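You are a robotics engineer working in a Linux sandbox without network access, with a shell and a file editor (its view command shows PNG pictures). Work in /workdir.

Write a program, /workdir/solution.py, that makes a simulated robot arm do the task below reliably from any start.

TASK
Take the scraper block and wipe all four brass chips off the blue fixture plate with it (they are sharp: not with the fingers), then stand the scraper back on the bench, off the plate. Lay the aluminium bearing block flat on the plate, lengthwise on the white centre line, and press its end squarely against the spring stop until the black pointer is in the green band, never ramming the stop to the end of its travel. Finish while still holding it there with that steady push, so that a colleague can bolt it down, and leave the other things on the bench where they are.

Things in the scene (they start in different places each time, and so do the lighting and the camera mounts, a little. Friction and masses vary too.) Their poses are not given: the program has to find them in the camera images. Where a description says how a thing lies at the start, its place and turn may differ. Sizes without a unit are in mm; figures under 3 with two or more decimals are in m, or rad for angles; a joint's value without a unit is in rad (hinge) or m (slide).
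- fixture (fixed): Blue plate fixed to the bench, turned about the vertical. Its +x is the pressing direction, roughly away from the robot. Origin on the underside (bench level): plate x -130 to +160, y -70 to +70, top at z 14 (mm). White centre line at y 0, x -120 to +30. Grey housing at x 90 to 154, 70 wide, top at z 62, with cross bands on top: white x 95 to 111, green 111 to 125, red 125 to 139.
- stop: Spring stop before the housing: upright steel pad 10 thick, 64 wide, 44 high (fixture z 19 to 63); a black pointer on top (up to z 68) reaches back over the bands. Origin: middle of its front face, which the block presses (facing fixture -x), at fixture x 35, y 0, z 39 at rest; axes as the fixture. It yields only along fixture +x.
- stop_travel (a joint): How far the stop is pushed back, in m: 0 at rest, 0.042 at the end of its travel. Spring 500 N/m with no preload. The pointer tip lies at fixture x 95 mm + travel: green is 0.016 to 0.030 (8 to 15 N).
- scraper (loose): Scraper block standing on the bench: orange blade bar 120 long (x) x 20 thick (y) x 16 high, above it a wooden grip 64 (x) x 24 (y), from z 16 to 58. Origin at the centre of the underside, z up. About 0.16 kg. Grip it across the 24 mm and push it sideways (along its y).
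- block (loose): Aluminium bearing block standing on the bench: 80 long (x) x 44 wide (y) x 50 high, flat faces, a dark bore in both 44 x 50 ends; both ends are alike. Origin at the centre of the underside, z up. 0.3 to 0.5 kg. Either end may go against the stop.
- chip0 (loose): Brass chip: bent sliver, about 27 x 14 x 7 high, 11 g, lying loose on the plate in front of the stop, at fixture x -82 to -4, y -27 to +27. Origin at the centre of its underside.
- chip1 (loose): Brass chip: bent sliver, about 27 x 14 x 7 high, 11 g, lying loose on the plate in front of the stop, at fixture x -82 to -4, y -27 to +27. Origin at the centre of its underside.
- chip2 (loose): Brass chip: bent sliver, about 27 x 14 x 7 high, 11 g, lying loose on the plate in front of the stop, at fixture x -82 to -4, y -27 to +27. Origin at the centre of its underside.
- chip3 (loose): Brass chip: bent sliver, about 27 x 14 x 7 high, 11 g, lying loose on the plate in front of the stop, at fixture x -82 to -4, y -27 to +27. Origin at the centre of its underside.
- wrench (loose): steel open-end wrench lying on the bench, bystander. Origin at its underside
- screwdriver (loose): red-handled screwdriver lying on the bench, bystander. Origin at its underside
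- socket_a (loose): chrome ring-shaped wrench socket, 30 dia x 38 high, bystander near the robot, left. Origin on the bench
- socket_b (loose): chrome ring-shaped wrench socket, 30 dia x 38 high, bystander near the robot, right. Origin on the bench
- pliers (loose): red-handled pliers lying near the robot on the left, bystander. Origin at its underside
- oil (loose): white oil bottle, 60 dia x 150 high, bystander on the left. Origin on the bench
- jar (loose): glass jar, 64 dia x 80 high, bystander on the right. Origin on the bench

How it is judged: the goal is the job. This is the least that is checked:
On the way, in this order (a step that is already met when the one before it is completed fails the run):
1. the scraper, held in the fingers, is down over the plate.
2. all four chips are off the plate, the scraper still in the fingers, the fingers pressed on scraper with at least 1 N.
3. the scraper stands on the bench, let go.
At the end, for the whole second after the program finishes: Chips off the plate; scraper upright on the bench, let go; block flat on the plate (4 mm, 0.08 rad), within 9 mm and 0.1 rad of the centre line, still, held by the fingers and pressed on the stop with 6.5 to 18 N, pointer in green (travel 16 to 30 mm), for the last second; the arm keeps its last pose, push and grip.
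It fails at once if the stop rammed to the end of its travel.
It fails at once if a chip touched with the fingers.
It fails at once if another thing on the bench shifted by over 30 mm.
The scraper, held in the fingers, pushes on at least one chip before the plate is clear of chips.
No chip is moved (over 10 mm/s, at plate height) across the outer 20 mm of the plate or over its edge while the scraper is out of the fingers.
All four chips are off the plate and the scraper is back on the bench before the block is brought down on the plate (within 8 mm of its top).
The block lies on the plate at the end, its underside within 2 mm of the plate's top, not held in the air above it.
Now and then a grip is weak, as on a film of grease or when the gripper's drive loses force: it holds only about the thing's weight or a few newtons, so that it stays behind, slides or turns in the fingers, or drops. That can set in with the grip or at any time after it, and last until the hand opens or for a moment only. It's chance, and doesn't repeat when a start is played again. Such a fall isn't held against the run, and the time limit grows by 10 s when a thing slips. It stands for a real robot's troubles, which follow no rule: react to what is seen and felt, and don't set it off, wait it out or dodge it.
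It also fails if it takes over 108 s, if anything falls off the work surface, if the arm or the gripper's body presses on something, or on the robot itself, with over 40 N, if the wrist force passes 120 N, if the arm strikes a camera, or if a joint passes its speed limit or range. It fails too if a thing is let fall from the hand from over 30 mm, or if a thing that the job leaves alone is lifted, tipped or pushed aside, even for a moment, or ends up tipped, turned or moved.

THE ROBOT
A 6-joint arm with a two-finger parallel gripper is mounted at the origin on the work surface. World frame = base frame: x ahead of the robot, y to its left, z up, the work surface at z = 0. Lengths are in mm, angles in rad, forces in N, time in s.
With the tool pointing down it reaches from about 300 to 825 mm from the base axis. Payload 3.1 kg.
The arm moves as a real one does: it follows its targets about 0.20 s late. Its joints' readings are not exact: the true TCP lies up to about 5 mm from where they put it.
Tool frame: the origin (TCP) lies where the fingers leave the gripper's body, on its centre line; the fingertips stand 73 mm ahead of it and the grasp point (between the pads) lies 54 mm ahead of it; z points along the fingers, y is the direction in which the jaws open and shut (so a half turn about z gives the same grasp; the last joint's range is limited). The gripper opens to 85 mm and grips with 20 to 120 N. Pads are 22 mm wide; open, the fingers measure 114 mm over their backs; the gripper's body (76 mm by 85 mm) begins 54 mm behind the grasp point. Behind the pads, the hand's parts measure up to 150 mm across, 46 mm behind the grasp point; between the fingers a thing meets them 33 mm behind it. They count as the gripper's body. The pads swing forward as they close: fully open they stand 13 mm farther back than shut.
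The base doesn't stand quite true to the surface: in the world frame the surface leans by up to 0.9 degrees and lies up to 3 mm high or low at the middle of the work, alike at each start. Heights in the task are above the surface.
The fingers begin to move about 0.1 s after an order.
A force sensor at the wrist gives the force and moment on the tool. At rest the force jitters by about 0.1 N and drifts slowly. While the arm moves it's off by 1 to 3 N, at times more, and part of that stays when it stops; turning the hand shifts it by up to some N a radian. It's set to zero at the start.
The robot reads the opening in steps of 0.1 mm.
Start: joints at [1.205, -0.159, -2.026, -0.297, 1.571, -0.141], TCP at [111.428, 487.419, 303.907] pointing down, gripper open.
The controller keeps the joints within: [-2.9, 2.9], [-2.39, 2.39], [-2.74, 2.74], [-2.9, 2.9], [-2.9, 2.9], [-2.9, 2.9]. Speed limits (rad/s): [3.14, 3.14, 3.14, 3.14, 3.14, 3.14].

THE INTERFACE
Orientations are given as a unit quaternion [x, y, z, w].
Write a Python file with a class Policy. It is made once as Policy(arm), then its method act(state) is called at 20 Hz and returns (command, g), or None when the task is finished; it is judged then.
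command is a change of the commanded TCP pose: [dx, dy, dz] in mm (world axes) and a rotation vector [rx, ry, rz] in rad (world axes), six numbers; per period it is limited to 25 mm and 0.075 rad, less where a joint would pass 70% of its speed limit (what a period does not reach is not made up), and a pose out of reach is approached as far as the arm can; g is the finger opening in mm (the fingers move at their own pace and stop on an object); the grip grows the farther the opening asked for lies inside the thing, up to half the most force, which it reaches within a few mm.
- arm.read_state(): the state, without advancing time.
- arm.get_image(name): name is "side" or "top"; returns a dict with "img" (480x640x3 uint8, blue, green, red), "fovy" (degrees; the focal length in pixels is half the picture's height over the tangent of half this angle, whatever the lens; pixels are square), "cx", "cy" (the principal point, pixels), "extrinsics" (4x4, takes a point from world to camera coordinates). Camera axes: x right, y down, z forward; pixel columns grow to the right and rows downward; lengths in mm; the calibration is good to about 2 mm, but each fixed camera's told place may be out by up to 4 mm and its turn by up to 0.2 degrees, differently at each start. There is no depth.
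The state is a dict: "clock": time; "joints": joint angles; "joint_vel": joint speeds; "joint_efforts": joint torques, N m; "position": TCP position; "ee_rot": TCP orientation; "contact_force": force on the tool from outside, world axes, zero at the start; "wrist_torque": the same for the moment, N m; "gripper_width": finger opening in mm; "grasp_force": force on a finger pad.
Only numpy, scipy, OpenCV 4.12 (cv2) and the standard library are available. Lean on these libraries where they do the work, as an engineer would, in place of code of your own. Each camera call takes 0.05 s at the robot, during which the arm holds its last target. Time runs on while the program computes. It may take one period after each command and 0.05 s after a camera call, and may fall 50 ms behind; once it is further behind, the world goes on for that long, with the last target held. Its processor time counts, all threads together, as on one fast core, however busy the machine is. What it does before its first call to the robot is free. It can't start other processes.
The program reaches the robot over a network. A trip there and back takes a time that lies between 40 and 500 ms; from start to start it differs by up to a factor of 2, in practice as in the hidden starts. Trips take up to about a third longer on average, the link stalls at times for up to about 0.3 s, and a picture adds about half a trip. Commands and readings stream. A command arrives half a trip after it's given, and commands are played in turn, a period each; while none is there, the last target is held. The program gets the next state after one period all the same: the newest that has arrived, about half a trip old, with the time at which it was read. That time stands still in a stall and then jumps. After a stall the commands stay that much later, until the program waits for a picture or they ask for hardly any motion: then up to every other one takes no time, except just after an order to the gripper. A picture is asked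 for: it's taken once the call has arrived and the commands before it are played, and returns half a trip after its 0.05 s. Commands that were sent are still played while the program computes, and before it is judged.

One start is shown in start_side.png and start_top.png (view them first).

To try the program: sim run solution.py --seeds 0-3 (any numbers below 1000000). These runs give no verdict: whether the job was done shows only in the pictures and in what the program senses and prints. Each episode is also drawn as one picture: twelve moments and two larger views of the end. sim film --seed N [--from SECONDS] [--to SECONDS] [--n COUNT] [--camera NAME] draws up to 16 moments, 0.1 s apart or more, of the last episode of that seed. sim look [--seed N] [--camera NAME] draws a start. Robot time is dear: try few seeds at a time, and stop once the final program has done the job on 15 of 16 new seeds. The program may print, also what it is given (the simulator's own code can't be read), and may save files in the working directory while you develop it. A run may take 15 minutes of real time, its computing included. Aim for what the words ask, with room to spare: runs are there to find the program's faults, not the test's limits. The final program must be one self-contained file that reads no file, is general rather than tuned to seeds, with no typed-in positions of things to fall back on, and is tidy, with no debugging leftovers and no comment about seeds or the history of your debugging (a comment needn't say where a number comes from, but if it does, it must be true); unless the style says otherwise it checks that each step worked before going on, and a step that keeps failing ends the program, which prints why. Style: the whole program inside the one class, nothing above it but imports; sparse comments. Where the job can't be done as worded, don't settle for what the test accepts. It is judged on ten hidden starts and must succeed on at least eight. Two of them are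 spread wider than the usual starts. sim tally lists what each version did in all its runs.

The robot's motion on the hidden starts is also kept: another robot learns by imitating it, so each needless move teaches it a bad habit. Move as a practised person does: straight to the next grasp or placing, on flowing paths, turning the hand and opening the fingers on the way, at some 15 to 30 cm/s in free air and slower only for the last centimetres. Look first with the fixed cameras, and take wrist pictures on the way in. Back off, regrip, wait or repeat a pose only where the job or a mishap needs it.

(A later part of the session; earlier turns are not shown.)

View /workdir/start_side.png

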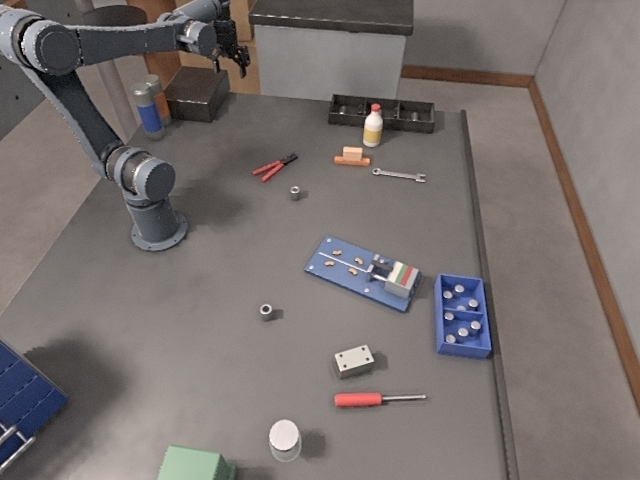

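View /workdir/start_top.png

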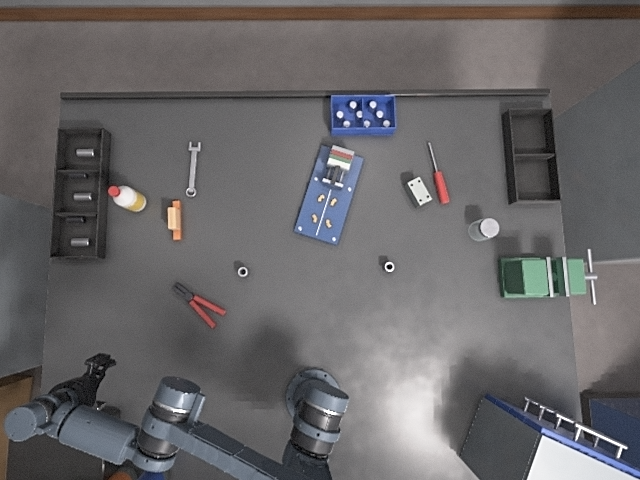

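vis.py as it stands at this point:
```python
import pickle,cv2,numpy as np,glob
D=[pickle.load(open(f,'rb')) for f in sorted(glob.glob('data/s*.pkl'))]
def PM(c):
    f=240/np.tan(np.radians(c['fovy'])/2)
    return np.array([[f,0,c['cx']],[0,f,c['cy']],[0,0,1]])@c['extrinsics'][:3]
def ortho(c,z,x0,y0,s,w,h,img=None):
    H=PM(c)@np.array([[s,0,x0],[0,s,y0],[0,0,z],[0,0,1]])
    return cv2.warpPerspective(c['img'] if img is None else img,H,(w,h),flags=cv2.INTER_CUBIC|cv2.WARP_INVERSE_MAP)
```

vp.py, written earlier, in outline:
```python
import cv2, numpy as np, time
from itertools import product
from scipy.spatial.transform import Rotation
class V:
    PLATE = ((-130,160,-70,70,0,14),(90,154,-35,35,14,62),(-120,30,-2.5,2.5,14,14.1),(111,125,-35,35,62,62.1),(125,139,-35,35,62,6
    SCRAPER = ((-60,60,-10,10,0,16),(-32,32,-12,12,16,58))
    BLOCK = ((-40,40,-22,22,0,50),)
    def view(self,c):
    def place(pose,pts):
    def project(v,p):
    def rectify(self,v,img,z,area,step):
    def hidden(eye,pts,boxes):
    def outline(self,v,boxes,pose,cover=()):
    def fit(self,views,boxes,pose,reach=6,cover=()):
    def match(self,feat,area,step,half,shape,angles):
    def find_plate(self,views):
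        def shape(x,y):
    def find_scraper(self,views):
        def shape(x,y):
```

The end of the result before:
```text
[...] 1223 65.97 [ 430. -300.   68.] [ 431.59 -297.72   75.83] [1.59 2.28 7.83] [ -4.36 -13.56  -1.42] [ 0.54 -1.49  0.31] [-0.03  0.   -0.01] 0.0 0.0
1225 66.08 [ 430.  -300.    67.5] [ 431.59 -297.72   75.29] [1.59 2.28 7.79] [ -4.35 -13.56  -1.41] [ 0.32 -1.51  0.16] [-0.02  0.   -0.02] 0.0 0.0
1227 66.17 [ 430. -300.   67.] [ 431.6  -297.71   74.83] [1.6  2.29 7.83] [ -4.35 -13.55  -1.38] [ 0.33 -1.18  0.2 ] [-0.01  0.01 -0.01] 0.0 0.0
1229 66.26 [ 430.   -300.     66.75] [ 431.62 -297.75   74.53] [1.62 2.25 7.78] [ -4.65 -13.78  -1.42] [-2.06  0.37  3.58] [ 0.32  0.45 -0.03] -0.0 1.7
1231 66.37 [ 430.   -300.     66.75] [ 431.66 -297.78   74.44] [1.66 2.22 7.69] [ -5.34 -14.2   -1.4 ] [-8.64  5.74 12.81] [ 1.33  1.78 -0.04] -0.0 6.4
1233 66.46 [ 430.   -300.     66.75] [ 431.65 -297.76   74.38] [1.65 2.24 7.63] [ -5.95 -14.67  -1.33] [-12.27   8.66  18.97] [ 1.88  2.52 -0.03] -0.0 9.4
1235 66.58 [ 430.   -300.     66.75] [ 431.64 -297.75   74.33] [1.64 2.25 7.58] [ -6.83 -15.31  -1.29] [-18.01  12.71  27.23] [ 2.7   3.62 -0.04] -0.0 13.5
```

```bash
cd /workdir; cat > p2.py <<'E'
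import pickle,numpy as np
L,ims=pickle.load(open('log/probe.pkl','rb')); A=[]
for k,_ in ims:
    f0=L[k-40][0]['contact_force'][2]
    i=next(i for i in range(k-40,k) if L[i][0]['contact_force'][2]-f0>1.0); st=L[i][0]
    from scipy.spatial.transform import Rotation as R
    A.append(st['position']+73*R.from_quat(st['ee_rot']).as_matrix()[:,2]+[0,0,(st['contact_force'][2]-f0)/60])
A=np.array(A); M=np.c_[np.ones(7),A[:,0]-550,A[:,1]]; c=np.linalg.lstsq(M,A[:,2],rcond=None)[0]; print(A,c,A[:,2]-M@c)
E
python3 p2.py
cat > vp.py <<'E'
import cv2, numpy as np, time
from itertools import product
from scipy.spatial.transform import Rotation
class V:
    PLATE = ((-130, 160, -70, 70, 0, 14), (90, 154, -35, 35, 14, 62), (-120, 30, -2.5, 2.5, 14, 14.1),
             (111, 125, -35, 35, 62, 62.1), (125, 139, -35, 35, 62, 62.1))
    SCRAPER = ((-60, 60, -10, 10, 0, 16), (-32, 32, -12, 12, 16, 58))
    BLOCK = ((-40, 40, -22, 22, 0, 50),)
    AREA = (240, 860, -620, 620)
    bench=np.eye(4)
    def view(self,c):
        f=240/np.tan(np.radians(c['fovy'])/2)
        K=np.array([[f,0,c['cx']],[0,f,c['cy']],[0,0,1]])
        E=c['extrinsics']@self.bench
        img=c['img'].astype(np.float32)
        grey=np.median(img[140:340:4,160:480:4].reshape(-1,3),0)
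        img*=grey.mean()/grey
        return dict(P=K@E[:3],eye=-E[:3,:3].T@E[:3,3],img=img,soft=cv2.GaussianBlur(img,(0,0),.6))
#BEGIN
    @staticmethod
    def place(pose, points):
        """Points given in the frame of pose(s) [x, y, z, yaw], in the bench frame."""
        pose, p = np.asarray(pose, float), np.asarray(points, float)
        x, y, z, yaw = (pose[..., i, None] for i in range(4))
        c, s = np.cos(yaw), np.sin(yaw)
        return np.stack([x + c * p[:, 0] - s * p[:, 1], y + s * p[:, 0] + c * p[:, 1], z + p[:, 2]], -1)

    def local(self, pose, points):
        return self.place([0, 0, 0, -pose[3]], np.asarray(points)[:, :3] - pose[:3])

    @staticmethod
    def project(view, points):
        q = points @ view["P"][:, :3].T + view["P"][:, 3]
        return (q[..., :2] / q[..., 2:]).astype(np.float32)

    def rectify(self, view, img, z, step):
        x0, x1, y0, y1 = self.AREA
        warp = view["P"] @ np.array([[step, 0, x0], [0, step, y0], [0, 0, z], [0, 0, 1]])
        size = ((x1 - x0) // step, (y1 - y0) // step)
        return cv2.warpPerspective(img, warp, size, flags=cv2.INTER_LINEAR | cv2.WARP_INVERSE_MAP)

    def peaks(self, scores, angles, step, count):
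        """Best separate poses in a stack of score maps, one map per angle."""
        best, found = np.max(scores, 0), []
        for _ in range(count):
            _, top, _, (i, j) = cv2.minMaxLoc(best)
            yaw = angles[np.argmax([s[j, i] for s in scores])]
            found.append((np.array([self.AREA[0] + i * step, self.AREA[2] + j * step, 0., yaw]), top))
            cv2.circle(best, (i, j), 40 // step, -1e3, -1)
        return found

    def match(self, feature, step, half, shape, angles, count):
        x, y = np.meshgrid(*[np.arange(-half, half + 1, step)] * 2)
        scores = []
        for a in angles:
            kernel = shape(x * np.cos(a) + y * np.sin(a), y * np.cos(a) - x * np.sin(a))
            kernel = (kernel / np.maximum(kernel, 0).sum()).astype(np.float32)
            scores.append(cv2.filter2D(feature, -1, kernel))
        return self.peaks(scores, angles, step, count)

    @staticmethod
    def hidden(eye, points, boxes):
        b = np.array(boxes, float)
        low, high = b[:, 0::2] + .3, b[:, 1::2] - .3
        t0, t1 = ((side - points[:, None]) / (eye - points)[:, None] for side in (low, high))
        enter, leave = np.minimum(t0, t1).max(2), np.maximum(t0, t1).min(2)
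        return ((leave > np.maximum(enter, 0)) & (high > low).all(1)).any(1)

    def outline(self, view, boxes, pose, cover=()):
        """Points on the visible edges of a model, and the edges' normals in the picture."""
        points, along = [], []
        for box, axis in product(boxes, range(3)):
            span, us, ws = np.roll(np.reshape(box, (3, 2)), -axis, 0)
            ts = np.linspace(span[0] + 3, span[1] - 3, int(min((span[1] - span[0]) / 5, 24)))
            points.append(np.roll(np.reshape(list(product(ts, us, ws)), (-1, 3)), axis, 1))
            along.append(np.tile(np.eye(3)[axis], (4 * len(ts), 1)))
        points, along = np.vstack(points), np.vstack(along)
        seen = ~self.hidden(self.local(pose, [view["eye"]])[0], points, boxes + cover)
        points, along = points[seen], along[seen]
        t = self.project(view, self.place(pose, points + along)) - self.project(view, self.place(pose, points))
        return points, (t[:, ::-1] * [1, -1] / np.linalg.norm(t, axis=1, keepdims=True)).astype(np.float32)

    def fit(self, views, boxes, pose, reach, cover=()):
        """Slide and turn a model until its edges lie on the pictures' edges."""
        outlines = [self.outline(v, boxes, pose, cover) for v in views]
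        turn, step = 2.2 / (boxes[0][1] - boxes[0][0]), reach / 3
        for k in (3, 2, 1, 1):
            r = np.arange(-k, k + 1) * step
            poses = pose + np.array(list(product(r, r, [0], r * turn)))
            contrast = []
            for view, (points, normals) in zip(views, outlines):
                uv = self.project(view, self.place(poses, points))
                a, b = (cv2.remap(view["soft"], uv + s * normals, None, cv2.INTER_LINEAR) for s in (.7, -.7))
                contrast.append(np.sqrt(np.abs(a - b) @ np.ones(3, np.float32) + 10))
            score = np.hstack(contrast).mean(1)
            pose, step = poses[score.argmax()], step / 2
        return pose, score.max()

    @staticmethod
    def blue(view):
        b, _, r = cv2.split(view["soft"])
        return np.clip((b - r) / (b + r + 20) * 10 - .3, 0, 1)

    @staticmethod
    def warm(view):
        """Orange, wood and brass, but not red or yellow."""
        b, g, r = cv2.split(view["soft"])
        hue = (g - b) / np.maximum(r - b, 1)
        return np.clip((r - b) / (r + 20) * 8 - .6, 0, 1) * ((hue > .15) & (hue < .85))

    def find_plate(self, views):
        def shape(x, y):
            plate = (abs(x - 15) < 145) & (abs(y) < 70) & ~((x > 60) & (abs(y) < 32))
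            return np.where(plate, 1., -1. * ((abs(x - 15) < 165) & (abs(y) < 90)))

        blue = self.rectify(views[0], self.blue(views[0]), 14, 6)
        guesses = self.match(blue, 6, 204, shape, np.arange(-1.04, 1.05, .08), 2)
        top, score = max((self.fit(views[:1], self.PLATE, g, 9) for g, _ in guesses), key=lambda f: f[1])
        side, score2 = self.fit(views[1:], self.PLATE, top, 12)
        return top,side,(guesses[0][1],guesses[1][1],score,score2)

    def find_scraper(self, views):
        def shape(x, y):
            return np.where((abs(x) < 60) & (abs(y) < 10), 1., -.3 * ((abs(abs(x) - 62) < 18) & (abs(y) < 20)))

        warm = sum(self.rectify(v, self.warm(v), 16, 4) for v in views) / 2
        (guess, colour), (_,c2) = self.match(warm, 4, 84, shape, np.arange(-1.57, 1.57, .13), 2)
        pose, score = self.fit(views, self.SCRAPER, guess, 9)
        return pose, (colour,c2, score)

    def find_block(self, views, z=0):
        def shape(x, y):
            return np.where((abs(x) < 40) & (abs(y) < 22), 1., -1. * ((abs(x) < 51) & (abs(y) < 33)))

        # The top face shows as four dark holes, and as a bright rectangle from above.
        lines = [np.ones((1, 5)), np.ones((5, 1)), np.eye(5), np.eye(5)[::-1]]
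        holes = 0
        for view in views:
            grey = cv2.cvtColor(view["img"], cv2.COLOR_BGR2GRAY)
            around = np.min([cv2.morphologyEx(grey, cv2.MORPH_CLOSE, k.astype(np.uint8)) for k in lines], 0)
            dots = self.rectify(view, (around - grey) / (around + 40), z + 50, 2)
            holes = holes + np.sqrt(np.maximum(cv2.GaussianBlur(dots, (0, 0), 1.3), 0))
        (h, w), padded = holes.shape, np.pad(holes, 20)
        angles, scores = np.arange(-1.57, 1.57, .1), []
        for a in angles:
            spots = np.rint(self.place([40, 40, 0, a], list(product((-28, 28), (-13, 13), [0]))) / 2).astype(int)
            scores.append(np.minimum.reduce([padded[j:j + h, i:i + w] for i, j, _ in spots]))
        bright = self.rectify(views[0], views[0]["soft"].min(2), z + 50, 4)
        guesses = self.peaks(scores, angles, 2, 3) + self.match(bright, 4, 64, shape, angles[::2], 3)
        fits = [self.fit(views, self.BLOCK, g + [0, 0, z, 0], 7) for g, _ in guesses]
        self.dbg=[(f[1],*g[0][:2],g[1]) for f,g in zip(fits,guesses)]
        return max(fits, key=lambda f: f[1])

    def find_bystanders(self, views):
        """The standing ones, as rows of x, y, height, radius."""
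        def socket(view):
            return np.log(view["soft"].mean(2) + 30)

        def cap(view):
            b, g, r = cv2.split(view["soft"])
            return np.clip((r - np.maximum(g, b)) / (r + 20) * 3, 0, 1)

        def rim(view):
            grey = socket(view)
            return np.sqrt(np.hypot(cv2.Sobel(grey, -1, 1, 0), cv2.Sobel(grey, -1, 0, 1)))

        r = np.hypot(*np.mgrid[-40:41:2, -40:41:2])
        found = []
        for feature, plus, minus, height, radius, count in (
                (socket, abs(r - 12) < 2.5, r < 6, 38, 15, 2),
                (cap, r < 11, abs(r - 26) < 4, 150, 30, 1),
                (rim, abs(r - 32) < 2, r < 22, 80, 33, 1)):
            kernel = (plus / plus.sum() - minus / minus.sum()).astype(np.float32)
            score = np.minimum(*(cv2.filter2D(self.rectify(v, feature(v), height, 2), -1, kernel) for v in views))
            found += [[*p[:2], height, radius,s] for p, s in self.peaks([score], [0], 2, count+1)]
        return np.array(found)
E
cat > t.py <<'E'
from vis import *; from vp import *
np.set_printoptions(suppress=True,precision=2,linewidth=220)
cv2.setNumThreads(1)
s=V(); R=[]; ims=[]
s.bench[:3,:3]=Rotation.from_rotvec([-.0138,.005,0]).as_matrix(); s.bench[2,3]=2.75
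for i,d in enumerate(D):
    vs=[s.view(d[n]) for n in('top','side')]
    t0=time.time(); pt,ps,sc=s.find_plate(vs); t1=time.time()
    m=(pt+ps)/2
    for v,p in zip(vs,(pt,ps)): v['P'][:,3]+=v['P'][:,:3]@(p-m)[:3]
    s1,ss=s.find_scraper(vs); t2=time.time(); b1,bs=s.find_block(vs); t3=time.time(); o=s.find_bystanders(vs); t4=time.time()
    print(i,pt,(ps-pt)[:2],np.array(sc),'| S',s1,np.array(ss),'| B',b1,np.array(s.dbg)[:,0],'|',o[:,4])
    df=[s.fit(vs[1:],B,p,4)[0]-s.fit(vs[:1],B,p,4)[0] for B,p in((s.SCRAPER,s1),(s.BLOCK,b1))]
    R+=[[*m[:2],*(ps-pt)],[*s1[:2],*(ps-pt+df[0])],[*b1[:2],*(ps-pt+df[1])]]
    im=d['top']['img'].copy()
    for q in o[[0,1,3,5]]: cv2.circle(im,s.project(vs[0],q[:3]).round().astype(int),int(q[3]/2.6)+3,(0,255,0),1)
    cv2.circle(im,s.project(vs[0],b1[:3]+[0,0,50]).round().astype(int),3,(0,0,255),-1)
    ims.append(im[120:330,90:540])
    for nm,p in(('S',s1),('B',b1)):
        l=s.local(p,o[[0,1,3,5]]); k=np.hypot(l[:,0],l[:,1])-o[[0,1,3,5],3]<[80,80,110,100]
        if k.any(): print('     near',nm,l[k].round())
print(t1-t0,t2-t1,t3-t2,t4-t3)
R=np.array(R); A=np.c_[np.ones(len(R)),(R[:,0]-550)/100,R[:,1]/100]; c=np.linalg.lstsq(A,R[:,2:],rcond=None)[0]; print(c,(R[:,2:]-A@c).std(0))
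cv2.imwrite('m.png',np.vstack([np.hstack(ims[i:i+4]) for i in range(0,24,4)]))
E
python3 t.py
```

View /workdir/m.png

```text
[[ 4.32563996e+02  2.82293510e+02 -6.40625802e+00]
 [ 6.42606368e+02  2.22390689e+02 -6.79083110e+00]
 [ 5.62664114e+02  1.62195031e+02 -5.37178413e+00]
 [ 4.22742083e+02  2.17648080e+00 -2.12234352e+00]
 [ 5.62913087e+02 -1.97609182e+02 -4.26713294e-01]
 [ 6.82880745e+02 -2.17541280e+02 -9.38562634e-01]
 [ 4.32629130e+02 -2.98090447e+02  1.59797131e+00]] [-3.1084114  -0.00622003 -0.01380398] [-0.1315283  -0.036528    0.05433566  0.22456336  0.03422452 -0.00656416
 -0.13850308]
0 [633.38  43.     0.     0.36] [  4. -10.] [ 0.74  0.64 10.77  9.96] | S [ 599.38 -245.25    0.      0.09] [ 0.91  0.66 10.86] | B [440.58 188.     0.    -0.03] [11.23  7.14  6.46 11.24  7.83  7.96] | [0.85 0.5  0.31 0.51 0.49 0.54 0.42]
     near S [[-40. -80. 150.]]
1 [574.5  -74.75   0.    -0.39] [-5.5 -1. ] [ 0.76  0.64 11.15  9.26] | S [ 585.88 -348.25    0.     -0.07] [ 0.9   0.63 10.31] | B [513.42 263.12   0.    -0.85] [12.48  6.47  4.9  12.47  7.3   7.75] | [1.05 0.83 0.4  0.49 0.29 0.55 0.39]
2 [556.5  -22.62   0.    -0.33] [-4.  3.] [ 0.74  0.61 10.94  8.71] | S [ 561.38 -321.      0.     -0.61] [ 0.9   0.65 10.65] | B [583.17 343.12   0.    -0.31] [12.46  5.53  7.25 12.45  5.93  7.76] | [0.84 0.73 0.37 0.43 0.43 0.51 0.34]
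3 [607.88  34.75   0.     0.07] [14.  0.] [ 0.77  0.64 10.66  9.87] | S [ 463.88 -413.5     0.     -0.36] [0.9  0.61 9.24] | B [546.58 319.71   0.     0.25] [10.18  7.31  5.53 10.18  7.99  5.51] | [0.48 0.28 0.28 0.53 0.06 0.49 0.33]
4 [547.5  -45.88   0.    -0.34] [0. 0.] [ 0.76  0.63 11.01  9.24] | S [ 500.   -195.62    0.     -0.22] [ 0.91  0.63 10.28] | B [516.   409.46   0.     0.38] [10.25  6.32  6.85 10.25  7.6   7.49] | [0.47 0.31 0.3  0.51 0.05 0.49 0.43]
     near B [[ 61.  93. 150.]]
5 [608.62  28.75   0.    -0.17] [0.5 1. ] [ 0.75  0.65 10.63  9.53] | S [412.38 361.75   0.    -0.19] [ 0.91  0.61 10.56] | B [ 506.29 -373.71    0.     -0.25] [10.56  7.84  5.05 10.55  8.14  6.71] | [1.2  0.93 0.38 0.54 0.07 0.48 0.33]
6 [552.75  68.5    0.    -0.1 ] [2. 3.] [ 0.76  0.63 10.26  9.93] | S [488.38 399.62   0.    -0.24] [0.89 0.66 9.58] | B [ 470.88 -344.      0.      0.24] [12.42  5.31  6.09 12.41  7.16  8.19] | [0.51 0.31 0.3  0.47 0.12 0.59 0.52]
7 [592.12 -37.25   0.    -0.22] [-2.   2.5] [ 0.78  0.64 10.69  9.89] | S [ 609.   -341.      0.      0.63] [0.91 0.61 9.32] | B [513.75 356.25   0.    -0.14] [10.4   6.6   5.1  10.39  6.16  7.83] | [0.87 0.35 0.29 0.53 0.27 0.51 0.4 ]
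8 [496.88  34.     0.     0.23] [-2.  -4.5] [ 0.77  0.63 10.36  8.99] | S [441.12 326.62   0.    -0.02] [ 0.89  0.66 10.64] | B [ 375.12 -263.12    0.     -0.37] [11.61  6.12  7.07 11.61  7.25  7.41] | [0.57 0.38 0.29 0.55 0.07 0.56 0.54]
     near B [[-13.  86.  38.]]
9 [608.25 -66.12   0.     0.23] [-8.   0.5] [ 0.74  0.62 10.17  8.89] | S [409.75 259.75   0.     0.59] [ 0.9   0.6  10.85] | B [ 483.12 -284.      0.     -0.32] [11.29  6.88  7.19 11.29  6.87  7.49] | [0.75 0.58 0.32 0.59 0.37 0.54 0.38]
10 [559.5   43.75   0.    -0.28] [-3.  8.] [ 0.74  0.64 10.68  8.86] | S [ 492.38 -222.62    0.      0.48] [0.89 0.6  9.95] | B [498.83 235.71   0.    -0.01] [10.51  6.78  7.95 10.51  7.78  6.58] | [0.7  0.47 0.33 0.61 0.05 0.48 0.3 ]
11 [561.75  -2.75   0.    -0.37] [3.5 2.5] [ 0.75  0.63 10.98  9.07] | S [435.25 237.62   0.    -0.67] [ 0.89  0.7  10.56] | B [ 429.71 -221.13    0.      0.03] [11.43  8.36  4.6  11.42  7.91  6.33] | [0.6  0.33 0.3  0.52 0.06 0.54 0.5 ]
12 [679.5   34.38   0.     0.29] [ 0.5 -6. ] [ 0.75  0.61 10.91  9.75] | S [590.   244.62   0.     0.33] [ 0.89  0.65 10.64] | B [ 464.29 -313.71    0.     -0.45] [11.63  7.5   5.11 11.62  8.2   6.89] | [0.76 0.37 0.36 0.59 0.03 0.53 0.49]
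13 [617.62  54.25   0.    -0.27] [-7.  2.] [ 0.75  0.61 10.79  9.37] | S [ 599.   -179.25    0.     -0.44] [ 0.89  0.62 10.65] | B [540.58 322.83   0.     0.01] [11.13  5.6   8.02 11.13  7.03  8.42] | [0.61 0.45 0.3  0.54 0.04 0.48 0.47]
14 [549.   155.5    0.    -0.19] [-7.   0.5] [ 0.73  0.61 10.1   8.97] | S [ 528.25 -399.25    0.     -0.73] [0.91 0.63 9.84] | B [401.17 408.29   0.     0.27] [ 6.98  6.83  7.44 11.65  7.62  7.26] | [1.04 0.77 0.33 0.55 0.04 0.56 0.32]
     near S [[  73. -110.   80.]]
     near B [[111.  39. 150.]]
15 [547.12 159.62   0.    -0.36] [-1.5 -2.5] [0.71 0.57 9.83 8.92] | S [590.12 410.     0.     0.01] [0.89 0.73 8.57] | B [ 436.   -302.      0.      0.12] [12.13  8.26  5.26 12.12  5.94  7.17] | [0.73 0.33 0.32 0.57 0.04 0.48 0.35]
16 [518.62   1.     0.    -0.1 ] [ 2.5 -5. ] [ 0.74  0.62 10.16  8.69] | S [370.12 240.     0.    -0.13] [ 0.9   0.61 10.57] | B [ 466.29 -454.83    0.     -0.21] [10.49  5.38  6.45 10.49  7.57  6.79] | [0.99 0.9  0.35 0.48 0.3  0.49 0.28]
     near S [[-18. -63.  38.]]
     near B [[ 99. -31.  80.]]
17 [589.12  55.75   0.    -0.33] [-1.  5.] [ 0.74  0.61 10.86  9.55] | S [583.88 335.88   0.     0.03] [0.89 0.69 9.16] | B [ 555.42 -321.17    0.      0.44] [11.42  7.43  5.76 11.43  7.17  7.82] | [0.66 0.41 0.34 0.51 0.08 0.51 0.42]
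18 [545.25  52.75   0.    -0.12] [1. 0.] [ 0.75  0.63 10.27  9.39] | S [ 513.75 -381.5     0.      0.09] [ 0.91  0.63 10.28] | B [420.29 196.87   0.     0.28] [9.46 4.84 5.1  9.44 6.13 7.23] | [0.6  0.42 0.31 0.53 0.09 0.6  0.53]
19 [546.38 -61.25   0.    -0.35] [-2.  -3.5] [ 0.75  0.62 10.47  9.11] | S [529.25 229.75   0.    -0.38] [0.89 0.68 9.79] | B [ 491.71 -238.88    0.     -0.25] [11.55  4.56  4.69 11.53  5.92  6.87] | [0.74 0.46 0.29 0.54 0.05 0.57 0.48]
20 [549.75 -60.5    0.     0.02] [ 0.5 -2. ] [ 0.73  0.62 10.44  9.78] | S [430.5  287.5    0.     0.49] [0.9  0.65 9.92] | B [ 518.   -396.29    0.     -0.34] [10.51  7.17  5.07 10.51  7.63  6.87] | [0.65 0.41 0.36 0.58 0.26 0.61 0.55]
21 [551.62   1.     0.     0.12] [-2.5  2.5] [ 0.76  0.63 10.73  9.44] | S [527.88 334.5    0.     0.31] [0.9  0.64 9.28] | B [ 405.71 -382.58    0.     -0.75] [10.92  8.22  4.77 10.92  7.04  5.56] | [0.65 0.43 0.37 0.55 0.07 0.54 0.31]
22 [598.12  77.88   0.    -0.33] [-7.5 -8. ] [ 0.72  0.56 10.29  9.58] | S [405.12 243.25   0.    -0.53] [ 0.89  0.64 10.09] | B [ 494.92 -375.12    0.     -0.  ] [11.95  6.85  7.26 11.95  6.4   8.05] | [0.9  0.58 0.38 0.49 0.06 0.38 0.32]
     near S [[-46. -82.  38.]]
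23 [629.62  14.5    0.    -0.31] [-7.  0.] [ 0.77  0.59 10.18  9.57] | S [ 488.75 -376.75    0.     -0.47] [0.91 0.61 9.2 ] | B [624.   345.75   0.    -0.19] [10.36  8.59  4.93 10.38  9.16  7.79] | [0.79 0.47 0.35 0.51 0.05 0.55 0.41]
0.16047191619873047 0.12472271919250488 0.19732165336608887 0.13242483139038086
[[-1.28 -0.93  0.    0.  ]
 [-0.4   0.9   0.    0.  ]
 [-0.16 -0.06  0.    0.  ]] [4.25 4.02 0.   0.02]
```

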